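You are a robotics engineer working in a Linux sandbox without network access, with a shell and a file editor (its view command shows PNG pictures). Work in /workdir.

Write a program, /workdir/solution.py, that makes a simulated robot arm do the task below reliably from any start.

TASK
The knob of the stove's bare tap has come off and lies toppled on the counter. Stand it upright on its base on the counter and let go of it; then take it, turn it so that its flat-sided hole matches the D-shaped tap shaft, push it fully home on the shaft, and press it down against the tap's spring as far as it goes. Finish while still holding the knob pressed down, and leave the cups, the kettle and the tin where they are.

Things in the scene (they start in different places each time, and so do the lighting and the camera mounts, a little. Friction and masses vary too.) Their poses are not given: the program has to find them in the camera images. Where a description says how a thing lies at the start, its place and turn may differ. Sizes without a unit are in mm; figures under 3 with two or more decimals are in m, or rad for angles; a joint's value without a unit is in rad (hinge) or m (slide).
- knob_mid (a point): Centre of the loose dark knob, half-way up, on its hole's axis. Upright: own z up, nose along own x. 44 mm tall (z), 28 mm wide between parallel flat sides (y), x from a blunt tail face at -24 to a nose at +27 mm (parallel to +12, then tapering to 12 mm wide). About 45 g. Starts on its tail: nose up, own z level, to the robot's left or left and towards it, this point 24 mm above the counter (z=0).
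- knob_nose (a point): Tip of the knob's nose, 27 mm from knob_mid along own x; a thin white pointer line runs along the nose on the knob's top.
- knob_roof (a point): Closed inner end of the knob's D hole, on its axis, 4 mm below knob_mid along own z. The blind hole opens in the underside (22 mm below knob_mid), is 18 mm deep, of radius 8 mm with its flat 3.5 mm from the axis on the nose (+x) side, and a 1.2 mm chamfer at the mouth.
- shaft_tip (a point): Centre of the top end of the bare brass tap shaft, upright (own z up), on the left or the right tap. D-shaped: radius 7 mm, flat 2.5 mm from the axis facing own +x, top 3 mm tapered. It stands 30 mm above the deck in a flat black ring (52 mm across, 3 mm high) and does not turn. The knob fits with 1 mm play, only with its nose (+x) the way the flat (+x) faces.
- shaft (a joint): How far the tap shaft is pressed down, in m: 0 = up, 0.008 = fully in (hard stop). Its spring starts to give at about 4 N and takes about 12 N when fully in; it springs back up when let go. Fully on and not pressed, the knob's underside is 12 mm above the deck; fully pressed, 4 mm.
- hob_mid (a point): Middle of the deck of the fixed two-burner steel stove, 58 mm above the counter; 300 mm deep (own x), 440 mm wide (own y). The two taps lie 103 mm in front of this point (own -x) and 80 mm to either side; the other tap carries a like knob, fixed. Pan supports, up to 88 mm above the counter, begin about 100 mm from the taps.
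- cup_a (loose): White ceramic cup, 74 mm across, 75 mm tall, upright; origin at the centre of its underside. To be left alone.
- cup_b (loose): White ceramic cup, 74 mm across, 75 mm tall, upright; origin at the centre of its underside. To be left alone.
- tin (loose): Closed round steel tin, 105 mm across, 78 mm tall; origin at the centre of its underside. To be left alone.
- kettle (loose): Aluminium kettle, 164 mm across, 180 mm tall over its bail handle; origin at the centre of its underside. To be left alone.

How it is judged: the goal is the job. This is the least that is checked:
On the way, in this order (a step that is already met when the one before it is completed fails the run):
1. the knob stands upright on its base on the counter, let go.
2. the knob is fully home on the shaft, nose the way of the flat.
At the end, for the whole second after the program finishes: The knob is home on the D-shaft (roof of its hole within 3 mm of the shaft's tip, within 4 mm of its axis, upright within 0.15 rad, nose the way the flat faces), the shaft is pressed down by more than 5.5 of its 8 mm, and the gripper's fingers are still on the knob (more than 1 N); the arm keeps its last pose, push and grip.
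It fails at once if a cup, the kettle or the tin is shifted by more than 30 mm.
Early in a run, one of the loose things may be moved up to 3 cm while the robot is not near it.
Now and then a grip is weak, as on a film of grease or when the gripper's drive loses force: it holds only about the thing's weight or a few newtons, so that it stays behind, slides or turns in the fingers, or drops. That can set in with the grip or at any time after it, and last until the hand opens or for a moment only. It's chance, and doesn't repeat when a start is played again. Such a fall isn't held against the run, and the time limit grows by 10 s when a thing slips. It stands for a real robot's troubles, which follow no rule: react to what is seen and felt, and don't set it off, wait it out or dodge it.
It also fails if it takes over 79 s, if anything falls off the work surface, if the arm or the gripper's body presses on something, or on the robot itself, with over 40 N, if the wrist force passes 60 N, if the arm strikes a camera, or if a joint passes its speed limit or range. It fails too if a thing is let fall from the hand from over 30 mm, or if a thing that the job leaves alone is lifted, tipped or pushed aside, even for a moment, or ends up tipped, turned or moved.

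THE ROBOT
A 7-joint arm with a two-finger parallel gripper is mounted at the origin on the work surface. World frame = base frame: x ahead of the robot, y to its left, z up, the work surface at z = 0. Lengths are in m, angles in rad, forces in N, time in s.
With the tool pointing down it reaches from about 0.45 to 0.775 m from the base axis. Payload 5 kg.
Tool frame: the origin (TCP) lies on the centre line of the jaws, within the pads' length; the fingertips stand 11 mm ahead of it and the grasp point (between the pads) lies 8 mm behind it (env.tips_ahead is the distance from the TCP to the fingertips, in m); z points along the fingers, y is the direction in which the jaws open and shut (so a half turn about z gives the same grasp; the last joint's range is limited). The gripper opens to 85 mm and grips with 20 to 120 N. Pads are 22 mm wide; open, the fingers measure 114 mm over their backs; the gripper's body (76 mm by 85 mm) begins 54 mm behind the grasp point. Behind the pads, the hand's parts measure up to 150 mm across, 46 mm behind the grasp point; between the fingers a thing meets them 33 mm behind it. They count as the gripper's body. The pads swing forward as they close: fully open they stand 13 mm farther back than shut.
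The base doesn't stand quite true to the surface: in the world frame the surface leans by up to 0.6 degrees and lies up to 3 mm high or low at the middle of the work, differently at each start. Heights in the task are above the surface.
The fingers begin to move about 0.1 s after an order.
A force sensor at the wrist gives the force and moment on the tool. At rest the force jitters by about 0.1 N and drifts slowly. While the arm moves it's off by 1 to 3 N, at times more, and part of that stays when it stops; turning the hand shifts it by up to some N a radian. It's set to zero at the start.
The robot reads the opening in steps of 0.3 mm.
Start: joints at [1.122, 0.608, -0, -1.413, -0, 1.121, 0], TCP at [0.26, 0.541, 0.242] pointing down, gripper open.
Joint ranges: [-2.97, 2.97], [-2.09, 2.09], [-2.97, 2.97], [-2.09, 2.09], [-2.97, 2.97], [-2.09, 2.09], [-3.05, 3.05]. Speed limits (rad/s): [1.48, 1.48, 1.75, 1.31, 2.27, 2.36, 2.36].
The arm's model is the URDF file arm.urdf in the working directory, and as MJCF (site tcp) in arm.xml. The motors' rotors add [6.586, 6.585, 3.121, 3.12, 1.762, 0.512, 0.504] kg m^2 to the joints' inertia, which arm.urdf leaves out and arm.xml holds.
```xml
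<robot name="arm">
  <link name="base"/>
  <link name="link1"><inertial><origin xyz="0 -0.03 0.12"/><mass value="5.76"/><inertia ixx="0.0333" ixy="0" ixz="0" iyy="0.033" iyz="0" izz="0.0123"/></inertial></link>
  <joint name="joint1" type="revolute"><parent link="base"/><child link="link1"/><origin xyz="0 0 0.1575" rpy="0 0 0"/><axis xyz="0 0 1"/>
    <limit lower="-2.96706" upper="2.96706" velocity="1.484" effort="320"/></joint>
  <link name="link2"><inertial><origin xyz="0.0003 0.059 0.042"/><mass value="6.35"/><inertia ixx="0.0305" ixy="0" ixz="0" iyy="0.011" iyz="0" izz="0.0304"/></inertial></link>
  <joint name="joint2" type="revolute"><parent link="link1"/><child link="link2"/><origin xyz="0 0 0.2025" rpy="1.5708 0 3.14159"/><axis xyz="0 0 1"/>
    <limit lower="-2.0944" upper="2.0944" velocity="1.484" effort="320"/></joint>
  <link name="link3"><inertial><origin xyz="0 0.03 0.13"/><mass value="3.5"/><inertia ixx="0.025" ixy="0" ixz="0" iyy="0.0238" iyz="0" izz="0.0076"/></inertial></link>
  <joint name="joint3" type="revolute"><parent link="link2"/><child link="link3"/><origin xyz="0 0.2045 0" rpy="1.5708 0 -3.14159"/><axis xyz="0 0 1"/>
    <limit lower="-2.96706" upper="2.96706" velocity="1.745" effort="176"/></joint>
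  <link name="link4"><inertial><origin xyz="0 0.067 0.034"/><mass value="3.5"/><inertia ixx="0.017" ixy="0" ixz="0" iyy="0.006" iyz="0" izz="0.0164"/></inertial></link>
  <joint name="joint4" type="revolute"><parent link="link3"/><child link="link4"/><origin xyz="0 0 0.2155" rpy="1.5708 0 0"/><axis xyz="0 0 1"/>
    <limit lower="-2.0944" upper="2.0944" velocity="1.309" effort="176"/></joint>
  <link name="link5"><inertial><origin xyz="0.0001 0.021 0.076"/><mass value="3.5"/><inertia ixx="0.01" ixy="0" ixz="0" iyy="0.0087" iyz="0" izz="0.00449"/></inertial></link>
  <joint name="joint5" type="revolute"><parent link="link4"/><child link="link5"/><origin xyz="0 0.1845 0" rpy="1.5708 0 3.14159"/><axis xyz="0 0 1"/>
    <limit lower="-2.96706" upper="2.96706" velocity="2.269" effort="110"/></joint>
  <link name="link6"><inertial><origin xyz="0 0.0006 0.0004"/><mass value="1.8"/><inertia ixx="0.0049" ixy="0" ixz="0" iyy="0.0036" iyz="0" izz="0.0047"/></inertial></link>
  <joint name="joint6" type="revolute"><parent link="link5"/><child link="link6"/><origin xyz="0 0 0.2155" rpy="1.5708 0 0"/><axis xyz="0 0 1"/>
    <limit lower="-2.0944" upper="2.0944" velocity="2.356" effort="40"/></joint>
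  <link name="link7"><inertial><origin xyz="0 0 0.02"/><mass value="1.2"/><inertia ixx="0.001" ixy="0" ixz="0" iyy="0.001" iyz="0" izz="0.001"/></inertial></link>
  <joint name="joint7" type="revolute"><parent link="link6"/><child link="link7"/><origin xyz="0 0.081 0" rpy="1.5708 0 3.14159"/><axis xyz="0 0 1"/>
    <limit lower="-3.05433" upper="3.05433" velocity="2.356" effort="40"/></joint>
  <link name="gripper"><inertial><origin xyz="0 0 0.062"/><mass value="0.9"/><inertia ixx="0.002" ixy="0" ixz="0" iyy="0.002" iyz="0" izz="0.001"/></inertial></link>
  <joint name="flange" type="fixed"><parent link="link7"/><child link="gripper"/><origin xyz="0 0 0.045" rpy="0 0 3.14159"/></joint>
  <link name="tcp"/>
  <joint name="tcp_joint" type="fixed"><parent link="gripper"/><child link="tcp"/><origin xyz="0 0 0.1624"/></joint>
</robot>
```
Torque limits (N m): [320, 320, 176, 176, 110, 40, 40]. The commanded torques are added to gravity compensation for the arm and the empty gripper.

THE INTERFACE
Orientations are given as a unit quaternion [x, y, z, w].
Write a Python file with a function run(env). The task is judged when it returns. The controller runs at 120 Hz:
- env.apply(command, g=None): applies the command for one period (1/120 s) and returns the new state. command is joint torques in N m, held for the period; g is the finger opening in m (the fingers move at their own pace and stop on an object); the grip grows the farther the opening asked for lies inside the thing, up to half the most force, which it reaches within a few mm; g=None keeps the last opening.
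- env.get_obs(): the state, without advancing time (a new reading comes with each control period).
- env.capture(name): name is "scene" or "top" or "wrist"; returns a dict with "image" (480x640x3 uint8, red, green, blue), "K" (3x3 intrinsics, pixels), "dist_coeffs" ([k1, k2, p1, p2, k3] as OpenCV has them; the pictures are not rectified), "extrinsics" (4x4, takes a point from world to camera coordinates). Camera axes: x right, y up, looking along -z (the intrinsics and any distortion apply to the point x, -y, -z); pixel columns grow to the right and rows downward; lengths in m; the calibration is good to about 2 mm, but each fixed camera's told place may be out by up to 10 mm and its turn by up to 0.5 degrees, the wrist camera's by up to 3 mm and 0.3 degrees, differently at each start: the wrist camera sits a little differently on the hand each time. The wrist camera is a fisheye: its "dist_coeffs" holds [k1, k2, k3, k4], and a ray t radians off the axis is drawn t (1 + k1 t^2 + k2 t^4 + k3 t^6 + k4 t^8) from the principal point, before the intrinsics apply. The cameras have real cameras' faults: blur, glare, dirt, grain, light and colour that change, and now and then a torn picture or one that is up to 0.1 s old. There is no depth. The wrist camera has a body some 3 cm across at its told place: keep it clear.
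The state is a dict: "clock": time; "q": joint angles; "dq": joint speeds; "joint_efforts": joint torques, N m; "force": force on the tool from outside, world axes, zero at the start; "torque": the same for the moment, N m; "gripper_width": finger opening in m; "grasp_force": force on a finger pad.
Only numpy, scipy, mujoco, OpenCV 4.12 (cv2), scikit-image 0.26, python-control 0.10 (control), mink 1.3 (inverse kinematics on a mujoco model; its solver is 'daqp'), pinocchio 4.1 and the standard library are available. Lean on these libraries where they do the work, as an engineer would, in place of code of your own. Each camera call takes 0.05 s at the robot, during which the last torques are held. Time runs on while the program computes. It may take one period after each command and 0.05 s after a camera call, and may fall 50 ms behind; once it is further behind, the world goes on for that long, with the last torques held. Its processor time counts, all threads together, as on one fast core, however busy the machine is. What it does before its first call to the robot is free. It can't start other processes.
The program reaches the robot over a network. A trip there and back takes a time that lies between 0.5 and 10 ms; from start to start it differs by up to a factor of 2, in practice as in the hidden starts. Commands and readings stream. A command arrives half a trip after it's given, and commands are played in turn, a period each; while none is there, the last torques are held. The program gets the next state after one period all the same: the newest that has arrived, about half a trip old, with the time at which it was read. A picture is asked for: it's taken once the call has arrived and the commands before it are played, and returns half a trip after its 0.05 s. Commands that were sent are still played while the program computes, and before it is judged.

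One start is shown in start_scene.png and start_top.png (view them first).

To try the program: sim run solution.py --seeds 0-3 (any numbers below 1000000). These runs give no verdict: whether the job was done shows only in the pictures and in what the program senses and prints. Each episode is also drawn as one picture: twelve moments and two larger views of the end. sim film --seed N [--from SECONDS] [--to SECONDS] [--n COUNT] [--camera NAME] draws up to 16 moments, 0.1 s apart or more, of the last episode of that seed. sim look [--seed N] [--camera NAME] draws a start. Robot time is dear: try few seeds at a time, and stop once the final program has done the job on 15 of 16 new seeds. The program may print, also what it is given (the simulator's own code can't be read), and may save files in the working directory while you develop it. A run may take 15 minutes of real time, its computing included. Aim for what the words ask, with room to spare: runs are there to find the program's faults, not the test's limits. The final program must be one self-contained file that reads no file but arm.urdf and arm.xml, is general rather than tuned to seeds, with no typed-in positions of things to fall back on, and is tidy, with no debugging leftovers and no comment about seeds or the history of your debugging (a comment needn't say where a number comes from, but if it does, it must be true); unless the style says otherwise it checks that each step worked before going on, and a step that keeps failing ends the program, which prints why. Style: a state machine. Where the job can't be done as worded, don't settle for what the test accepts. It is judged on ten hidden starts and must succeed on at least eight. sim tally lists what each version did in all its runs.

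View /workdir/start_scene.png

View /workdir/start_top.png

```bash
cd /workdir; ls -la; cat arm.xml; sim --help; nproc
```

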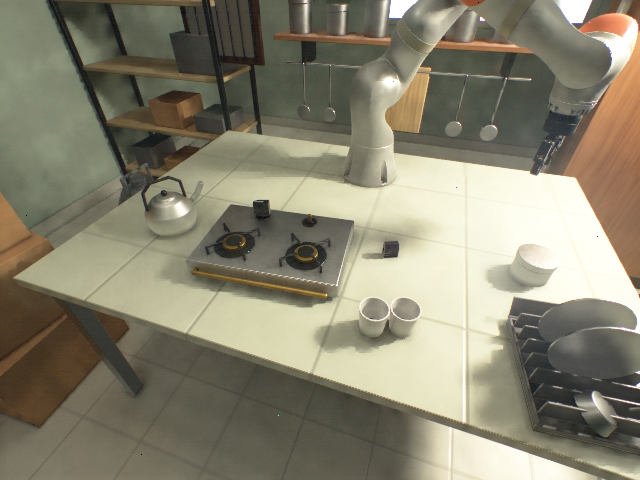

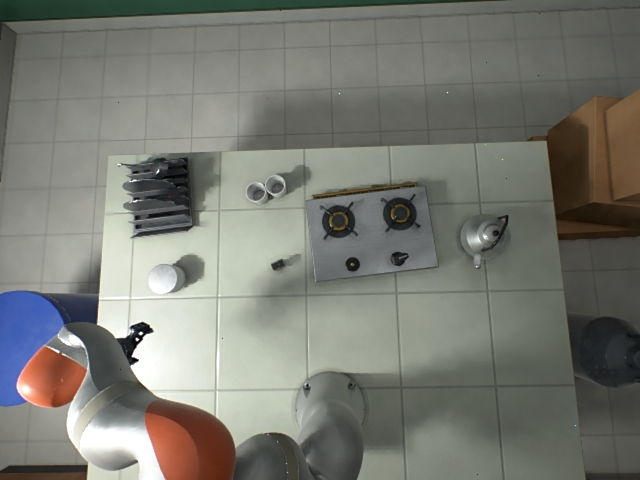

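```text
total 752
drwxr-xr-x  3 agent agent   4096 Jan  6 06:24 .
drwxr-xr-x 23 root  root    4096 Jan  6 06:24 ..
-rw-r--r--  1 agent agent   3293 Jan  1  1970 arm.urdf
-rw-r--r--  1 agent agent   2247 Jan  1  1970 arm.xml
drwxr-xr-x  2 agent agent   4096 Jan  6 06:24 pics
-rw-r--r--  1 agent agent 425569 Jan  1  1970 start_scene.png
-rw-r--r--  1 agent agent 321618 Jan  1  1970 start_top.png
<mujoco model="arm">
  <compiler angle="radian" eulerseq="XYZ"/>
  <worldbody>
    <body name="link1" pos="0 0 0.1575" euler="0 0 0">
      <joint name="joint1" axis="0 0 1" range="-2.96706 2.96706" armature="6.59"/>
      <inertial pos="0 -0.03 0.12" mass="5.76" fullinertia="0.0333 0.033 0.0123 0 0 0"/>
      <body name="link2" pos="0 0 0.2025" euler="1.5708 0 3.14159">
        <joint name="joint2" axis="0 0 1" range="-2.0944 2.0944" armature="6.58"/>
        <inertial pos="0.0003 0.059 0.042" mass="6.35" fullinertia="0.0305 0.011 0.0304 0 0 0"/>
        <body name="link3" pos="0 0.2045 0" euler="1.5708 0 -3.14159">
          <joint name="joint3" axis="0 0 1" range="-2.96706 2.96706" armature="3.12"/>
          <inertial pos="0 0.03 0.13" mass="3.5" fullinertia="0.025 0.0238 0.0076 0 0 0"/>
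          <body name="link4" pos="0 0 0.2155" euler="1.5708 0 0">
            <joint name="joint4" axis="0 0 1" range="-2.0944 2.0944" armature="3.12"/>
            <inertial pos="0 0.067 0.034" mass="3.5" fullinertia="0.017 0.006 0.0164 0 0 0"/>
            <body name="link5" pos="0 0.1845 0" euler="1.5708 0 3.14159">
              <joint name="joint5" axis="0 0 1" range="-2.96706 2.96706" armature="1.76"/>
              <inertial pos="0.0001 0.021 0.076" mass="3.5" fullinertia="0.01 0.0087 0.00449 0 0 0"/>
              <body name="link6" pos="0 0 0.2155" euler="1.5708 0 0">
                <joint name="joint6" axis="0 0 1" range="-2.0944 2.0944" armature="0.512"/>
                <inertial pos="0 0.0006 0.0004" mass="1.8" fullinertia="0.0049 0.0036 0.0047 0 0 0"/>
                <body name="link7" pos="0 0.081 0" euler="1.5708 0 3.14159">
                  <joint name="joint7" axis="0 0 1" range="-3.05433 3.05433" armature="0.504"/>
                  <inertial pos="0 0 0.02" mass="1.2" fullinertia="0.001 0.001 0.001 0 0 0"/>
                  <body name="gripper" pos="0 0 0.045" euler="0 0 3.14159">
                    <inertial pos="0 0 0.062" mass="0.9" diaginertia="0.002 0.002 0.001"/>
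                    <site name="tcp" pos="0 0 0.1624"/>
                  </body>
                </body>
              </body>
            </body>
          </body>
        </body>
      </body>
    </body>
  </worldbody>
</mujoco>usage: sim [-h] {run,look,film,tally} ...

positional arguments:
  {run,look,film,tally}

options:
  -h, --help            show this help message and exit
4
```

```bash
cd /workdir; for c in run look film tally; do sim $c --help; done; sim look --seed 1; sim look --seed 1 --camera wrist; ls pics; python -c "import mujoco,sys;print(mujoco.__version__,sys.version)"; pip list 2>/dev/null
```

```text
usage: sim run [-h] [--seeds SEEDS] [--film] program

positional arguments:
  program

options:
  -h, --help     show this help message and exit
  --seeds SEEDS
  --film
usage: sim look [-h] [--seed SEED] [--camera CAMERA]

options:
  -h, --help       show this help message and exit
  --seed SEED
  --camera CAMERA
usage: sim film [-h] [--seed SEED] [--from START] [--to STOP] [--n N]
                [--camera CAMERA]

options:
  -h, --help       show this help message and exit
  --seed SEED
  --from START
  --to STOP
  --n N
  --camera CAMERA
usage: sim tally [-h] [program]

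positional arguments:
  program

options:
  -h, --help  show this help message and exit
picture: /workdir/pics/look_1.png
picture: /workdir/pics/look_2.png
look_1.png
look_2.png
3.10.0 3.13.15 (main, Aug  5 2026, 12:25:43) [GCC 15.3.0]
```

View /workdir/pics/look_1.png

View /workdir/pics/look_2.png

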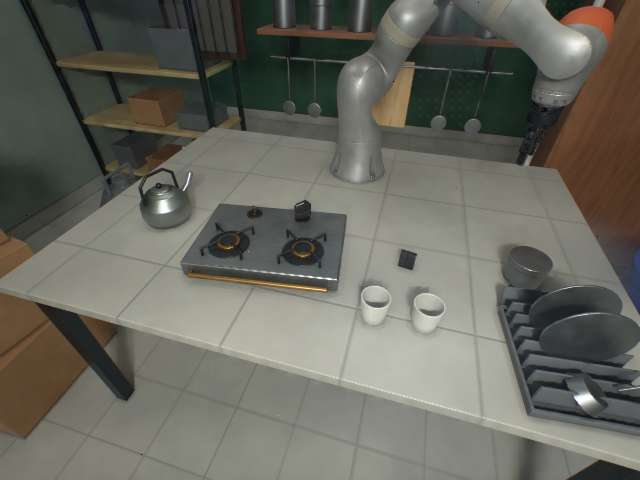

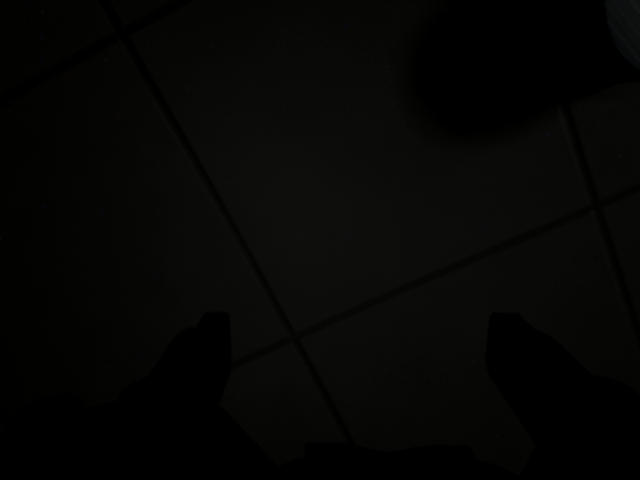

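```bash
cd /workdir; mkdir -p data; cat > probe0.py <<'E'
import numpy as np, pickle, time, os
def run(env):
    o=env.get_obs(); print(o, env.tips_ahead, [a for a in dir(env) if not a.startswith('_')])
    out=[]
    for n in ['top','scene','wrist','wrist','top','scene','wrist']:
        c=env.capture(n); c['name']=n; c['obs']=env.get_obs(); out.append(c)
        print(n,c['obs']['clock'],c['image'].mean())
    np.set_printoptions(precision=4,suppress=True)
    for c in out[:3]: print(c['K'],c['dist_coeffs'],np.linalg.inv(c['extrinsics']),c.keys())
    k=len([f for f in os.listdir('data') if f.startswith('p0')])
    pickle.dump(out,open(f'data/p0_{k}_{int(time.time()*1000)%100000}.pkl','wb'))
E
time sim run probe0.py --seeds 0-1; ls data pics
```

```text
seed 0: ran (1.66 s)
  peaks (forces smoothed over 0.04 s; joint_speed as a share of its limit): {'wrist_N': 0.4, 'joint_speed': 0.01}
  printed:
    {'clock': 0.0, 'q': array([ 1.12199931e+00,  6.08346392e-01,  1.37477887e-05, -1.41360557e+00,
            1.90893921e-05,  1.12059259e+00,  4.03657227e-06]), 'dq': array([-1.42968753e-03, -5.90443795e-04, -1.17782883e-03, -4.31605209e-05,
            6.72277290e-04,  2.18743289e-03,  2.17782760e-04]), 'joint_efforts': array([-2.21571103e-01, -5.83908721e+01, -5.42442776e-01,  2.38182005e+01,
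           -6.54249288e-01,  2.07964496e-02,  6.03685614e-02]), 'force': array([0., 0., 0.]), 'torque': array([-0.00251195, -0.00162482, -0.00377837]), 'grasp_force': 0.0, 'gripper_width': 0.085374} 0.011 ['IKError', 'apply', 'capture', 'get_obs', 'tips_ahead']
    top 0.05 101.29460611979167
    scene 0.1 127.05202256944445
    wrist 0.1583 99.47518663194444
    wrist 0.2083 99.47701497395833
    top 0.2583 101.2949609375
    scene 0.3083 128.212607421875
    wrist 0.3583 99.4665234375
    [[351.7333   0.     324.14  ]
     [  0.     351.7333 235.1933]
     [  0.       0.       1.    ]] [0. 0. 0. 0. 0.] [[-0.0102  0.9884 -0.1513  0.4242]
     [-0.9999 -0.0107 -0.0027 -0.0292]
     [-0.0042  0.1512  0.9885  1.2801]
     [ 0.      0.      0.      1.    ]] dict_keys(['image', 'K', 'dist_coeffs', 'extrinsics', 'name', 'obs'])
    [[329.5111   0.     319.5   ]
     [  0.     329.5111 239.5   ]
     [  0.       0.       1.    ]] [-0.0091  0.0116  0.      0.      0.    ] [[-0.3099 -0.6246  0.7168  1.2987]
     [ 0.9506 -0.216   0.2228  0.2102]
     [ 0.0157  0.7505  0.6607  0.7316]
     [ 0.      0.      0.      1.    ]] dict_keys(['image', 'K', 'dist_coeffs', 'extrinsics', 'name', 'obs'])
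    [[423.4      0.     319.5   ]
     [  0.     424.4667 239.5   ]
     [  0.       0.       1.    ]] [ 0.37    1.0895 -2.0858  0.9109] [[ 0.9014  0.4164  0.1185  0.2772]
     [-0.4329  0.867   0.2469  0.6086]
     [ 0.     -0.2738  0.9618  0.3734]
     [ 0.      0.      0.      1.    ]] dict_keys(['image', 'K', 'dist_coeffs', 'extrinsics', 'name', 'obs'])
seed 1: ran (1.67 s)
  peaks (forces smoothed over 0.04 s; joint_speed as a share of its limit): {'wrist_N': 0.39, 'joint_speed': 0.01}
  printed:
    {'clock': 0.0, 'q': array([ 1.12200456e+00,  6.08345667e-01,  1.22470897e-05, -1.41361015e+00,
            2.02803331e-05,  1.12060186e+00, -1.03237143e-06]), 'dq': array([-1.22221745e-03, -6.61250659e-05,  1.53051908e-03,  1.18311175e-03,
            8.49396551e-04,  1.10688630e-03,  6.24376163e-04]), 'joint_efforts': array([-4.84455723e-01, -5.80051094e+01, -6.33909742e-01,  2.40238713e+01,
           -6.10346671e-01,  2.09363788e-02,  5.93477178e-02]), 'force': array([0., 0., 0.]), 'torque': array([ 0.00372853, -0.00853072,  0.0025239 ]), 'grasp_force': 0.0, 'gripper_width': 0.085374} 0.011 ['IKError', 'apply', 'capture', 'get_obs', 'tips_ahead']
    top 0.05 66.01837456597222
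    scene 0.1 100.64400499131945
    wrist 0.1583 5.42453125
    wrist 0.2083 5.428272569444444
    top 0.2583 66.01853841145834
    scene 0.3083 100.40660047743056
    wrist 0.3667 5.4298708767361115
    [[351.7333   0.     324.14  ]
     [  0.     351.7333 235.1933]
     [  0.       0.       1.    ]] [0. 0. 0. 0. 0.] [[-0.0199  0.9882 -0.1517  0.4123]
     [-0.9998 -0.0206 -0.003  -0.0093]
     [-0.0061  0.1517  0.9884  1.2968]
     [ 0.      0.      0.      1.    ]] dict_keys(['image', 'K', 'dist_coeffs', 'extrinsics', 'name', 'obs'])
    [[329.5111   0.     319.5   ]
     [  0.     329.5111 239.5   ]
     [  0.       0.       1.    ]] [-0.0091  0.0116  0.      0.      0.    ] [[-0.2735 -0.6135  0.7408  1.3087]
     [ 0.9618 -0.183   0.2035  0.1944]
     [ 0.0107  0.7682  0.6401  0.6795]
     [ 0.      0.      0.      1.    ]] dict_keys(['image', 'K', 'dist_coeffs', 'extrinsics', 'name', 'obs'])
    [[423.4      0.     319.5   ]
     [  0.     424.4667 239.5   ]
     [  0.       0.       1.    ]] [ 0.37    1.0895 -2.0858  0.9109] [[ 0.9014  0.4164  0.1185  0.2772]
     [-0.4329  0.867   0.2469  0.6086]
     [ 0.     -0.2738  0.9618  0.3734]
     [ 0.      0.      0.      1.    ]] dict_keys(['image', 'K', 'dist_coeffs', 'extrinsics', 'name', 'obs'])
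2 run
data:
p0_0_87818.pkl
p0_1_88788.pkl

pics:
look_1.png
look_2.png

real	0m4.870s
user	0m0.018s
sys	0m0.019s
```

```bash
cd /workdir; rm data/*; cat > probe0.py <<'E'
import numpy as np, pickle, time, os
def run(env):
    out=[]
    for n in ['top','scene','wrist']:
        c=env.capture(n); c['name']=n; c['obs']=env.get_obs(); out.append(c)
    print([round(c['image'].mean()) for c in out])
    pickle.dump(out,open(f'data/p0_{time.time():.3f}.pkl','wb'))
E
for s in $(seq 0 15); do sim run probe0.py --seeds $s | grep '^    \['; mv data/p0_* data/s$s.pkl; done
cat > /tmp/m.py <<'E'
import pickle,cv2,numpy as np
T=[];W=[]
for s in range(16):
    d=pickle.load(open(f'data/s{s}.pkl','rb'))
    c=d[0];E=c['extrinsics'];K=c['K']
    xs=np.arange(0.95,0.3,-0.002);ys=np.arange(0.6,-0.4,-0.002)
    X,Y=np.meshgrid(xs,ys,indexing='ij');P=np.stack([X,Y,0*X+0.03,0*X+1],-1)@E.T
    u=K[0,0]*P[...,0]/-P[...,2]+K[0,2];v=K[1,1]*-P[...,1]/-P[...,2]+K[1,2]
    T.append(cv2.remap(c['image'],u.astype('f4'),v.astype('f4'),cv2.INTER_CUBIC));W.append(cv2.resize(d[2]['image'],(320,240)))
for n,A in(('T',T),('W',W)):
    cv2.imwrite(f'/tmp/{n}.png',np.vstack([np.hstack(A[i:i+4]) for i in range(0,16,4)])[...,::-1])
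E
python /tmp/m.py
```

View /tmp/T.png

View /tmp/W.png

```text
    [101, 127, 99]
    [66, 101, 5]
    [59, 113, 91]
    [94, 116, 37]
    [71, 105, 107]
    [92, 100, 4]
    [72, 97, 116]
    [89, 67, 44]
    [34, 142, 74]
    [133, 126, 89]
    [101, 101, 119]
    [139, 89, 124]
    [104, 132, 6]
    [65, 129, 95]
    [74, 114, 66]
    [85, 77, 130]
```

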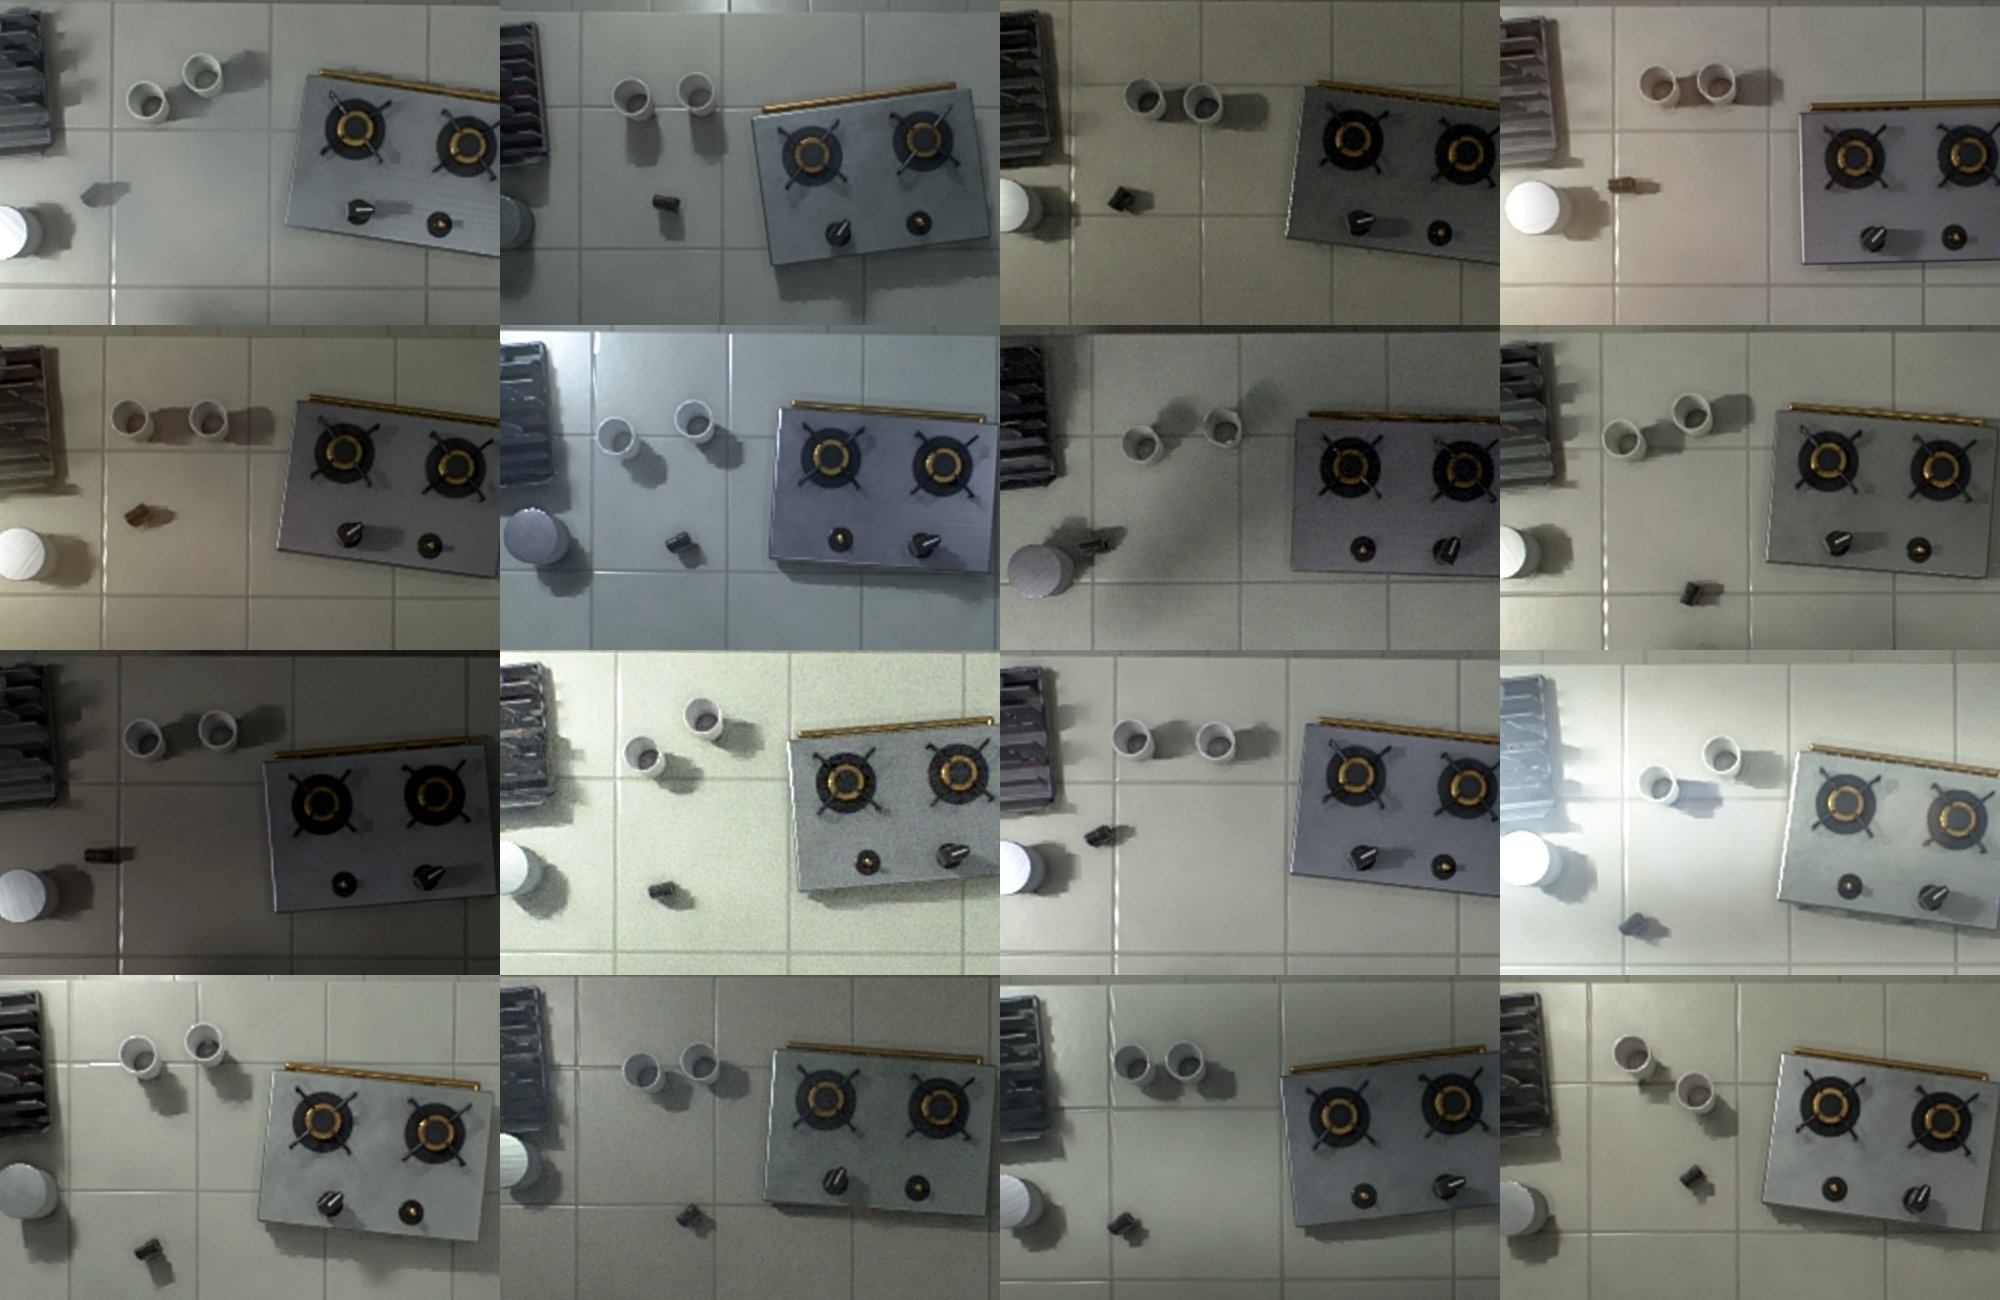

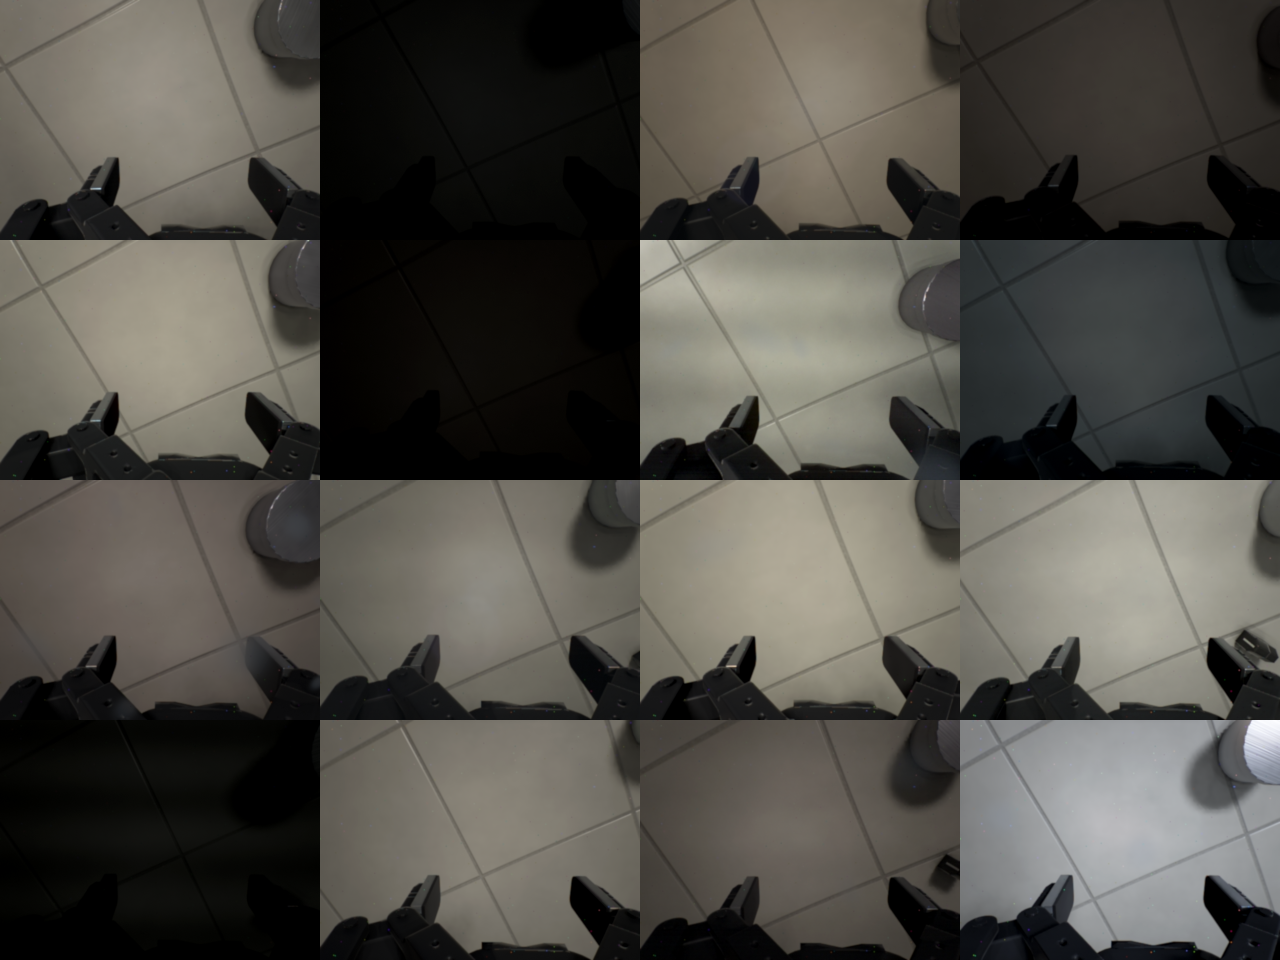

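```bash
cd /workdir; cat > base.py <<'E'
import numpy as np, mujoco, mink, time, pickle
from scipy.spatial.transform import Rotation as Rot, Slerp
DT=1/120
VMAX=np.array([1.48,1.48,1.75,1.31,2.27,2.36,2.36])
def down(yaw):
    return Rot.from_euler('z',yaw).as_matrix()@np.diag([1.,-1,-1])
class Arm:
    def __init__(s,env):
        s.env=env; s.m=mujoco.MjModel.from_xml_path('arm.xml'); s.m.opt.gravity[:]=0; s.d=mujoco.MjData(s.m)
        s.cfg=mink.Configuration(s.m); s.task=mink.FrameTask('tcp','site',1.,0.3,lm_damping=1e-3); s.post=mink.PostureTask(s.m,[1e-3,1e-3,1e-2,1e-3,1e-3,1e-3,1e-3]); s.lim=[mink.ConfigurationLimit(s.m,min_distance_from_limits=0.05)]
        s.o=env.get_obs(); s.qd=s.o['q'].copy(); s.I=np.zeros(7); s.g=0.085; s.log=[]; s.M=np.zeros((7,7))
    def fk(s,q):
        s.d.qpos[:]=q; mujoco.mj_kinematics(s.m,s.d); return s.d.site_xpos[0].copy(), s.d.site_xmat[0].reshape(3,3).copy()
    def ik(s,p,R,q,n=40):
        s.cfg.update(q); s.task.set_target(mink.SE3.from_rotation_and_translation(mink.SO3.from_matrix(R),np.array(p,float)))
        for i in range(n):
            t=s.cfg.q.copy(); t[2]=0; s.post.set_target(t)
            s.cfg.integrate_inplace(mink.solve_ik(s.cfg,[s.task,s.post],1.,'daqp',limits=s.lim),1.)
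            if np.abs(s.task.compute_error(s.cfg)).max()<1e-4: break
        return s.cfg.q.copy()
    def step(s,v=0,a=0):
        o=s.o; s.d.qpos[:]=o['q']; s.d.qvel[:]=o['dq']; mujoco.mj_forward(s.m,s.d)
        e=s.qd-o['q']; w=np.array([25,25,25,25,30,35,35.])
        acc=a+w*w*e+1.7*w*(v-o['dq'])
        t=np.zeros(7); mujoco.mj_mulM(s.m,s.d,t,acc); ti=np.zeros(7); mujoco.mj_mulM(s.m,s.d,ti,w*w*e)
        s.I+=4*DT*ti
        tau=t+s.d.qfrc_bias+s.I
        s.log.append(np.r_[o['clock'],s.qd,o['q'],o['dq'],tau,o['force'],o['torque'],o['gripper_width'],o['grasp_force'],s.I])
        s.o=s.env.apply(tau,s.g)
    def hold(s,T):
        for i in range(int(T/DT)): s.step()
    def goto(s,p,R):
        q0=s.qd.copy(); t=time.process_time(); q1=s.ik(p,R,q0); print('ik',time.process_time()-t,q1.round(2)); d=q1-q0
        T=max(0.6,1.875*np.max(np.abs(d)/VMAX)/0.7); n=int(T/DT)
        for i in range(1,n+1):
            u=i/n; s.qd=q0+d*(10*u**3-15*u**4+6*u**5); s.step(d*30*u*u*(1-u)**2/T,d*60*u*(1-u)*(1-2*u)/T/T)
    def cap(s,n='wrist'):
        c=s.env.capture(n); s.o=s.env.get_obs(); c['obs']=s.o; c['pose']=s.fk(s.o['q']); c['name']=n; return c
E
cat > /tmp/mk.py <<'E'
import sys
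# hand-read from the rectified mosaics
P={1:((666-500,202),(920-500,222)),5:((680-500,542-325),(840-500,538-325)),0:((97,195),(438,224)),3:((122,185),(454,237)),12:((148,1250-975),(410,1211-975)),8:((100,855-650),(343,884-650))}
s=int(sys.argv[1]);k,t=[(0.95-0.002*v,0.6-0.002*u) for u,v in P[s]]
open('probe1.py','w').write(open('base.py').read()+f'''
def run(env):
    A=Arm(env); out=[A.cap()]
    k=np.array([{k[0]},{k[1]},0.024]); t=np.array([{t[0]}-0.003,{t[1]}*0.955,0.088])
    for p,yaw,h,back in [(k,0.5,0.12,0.04),(k,1.9,0.08,0.03),(t,0,0.10,0.04),(t,0,0.04,0.03),(t,1.5,0.04,0.03),(t,-1.5,0.04,0.03)]:
        R=down(yaw+np.pi); A.goto(p+[0,0,h]+R[:,0]*back,R); A.hold(0.35); out.append(A.cap()); print(A.o['clock'],out[-1]['image'].mean(),(A.fk(A.qd)[0]-out[-1]['pose'][0])*1e3,A.o['force'])
    A.hold(1); out.append(A.cap());out.append(A.cap('top'));out.append(A.cap('scene'))
    print(out[0]['pose'])
    pickle.dump((out,np.array(A.log)),open('data/p1_{s}.pkl','wb'))
''')
E
python - <<'E'
exec(open('base.py').read())
import pickle
d=pickle.load(open('data/s0.pkl','rb'))[2]
class E:
    def get_obs(s): return d['obs']
A=Arm(E());p,R=A.fk(d['obs']['q']);T=np.eye(4);T[:3,:3]=R;T[:3,3]=p
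np.set_printoptions(precision=4,suppress=True);print(T,np.linalg.inv(d['extrinsics']@T))
E
```

```text
[[ 0.4339  0.901  -0.0004  0.2602]
 [ 0.901  -0.4339 -0.0008  0.5404]
 [-0.0009 -0.     -1.      0.2418]
 [ 0.      0.      0.      1.    ]] [[ 0.0011  0.962   0.2729  0.0687]
 [ 1.     -0.001  -0.0003 -0.0143]
 [-0.0001  0.2729 -0.962  -0.1316]
 [ 0.      0.      0.      1.    ]]
```

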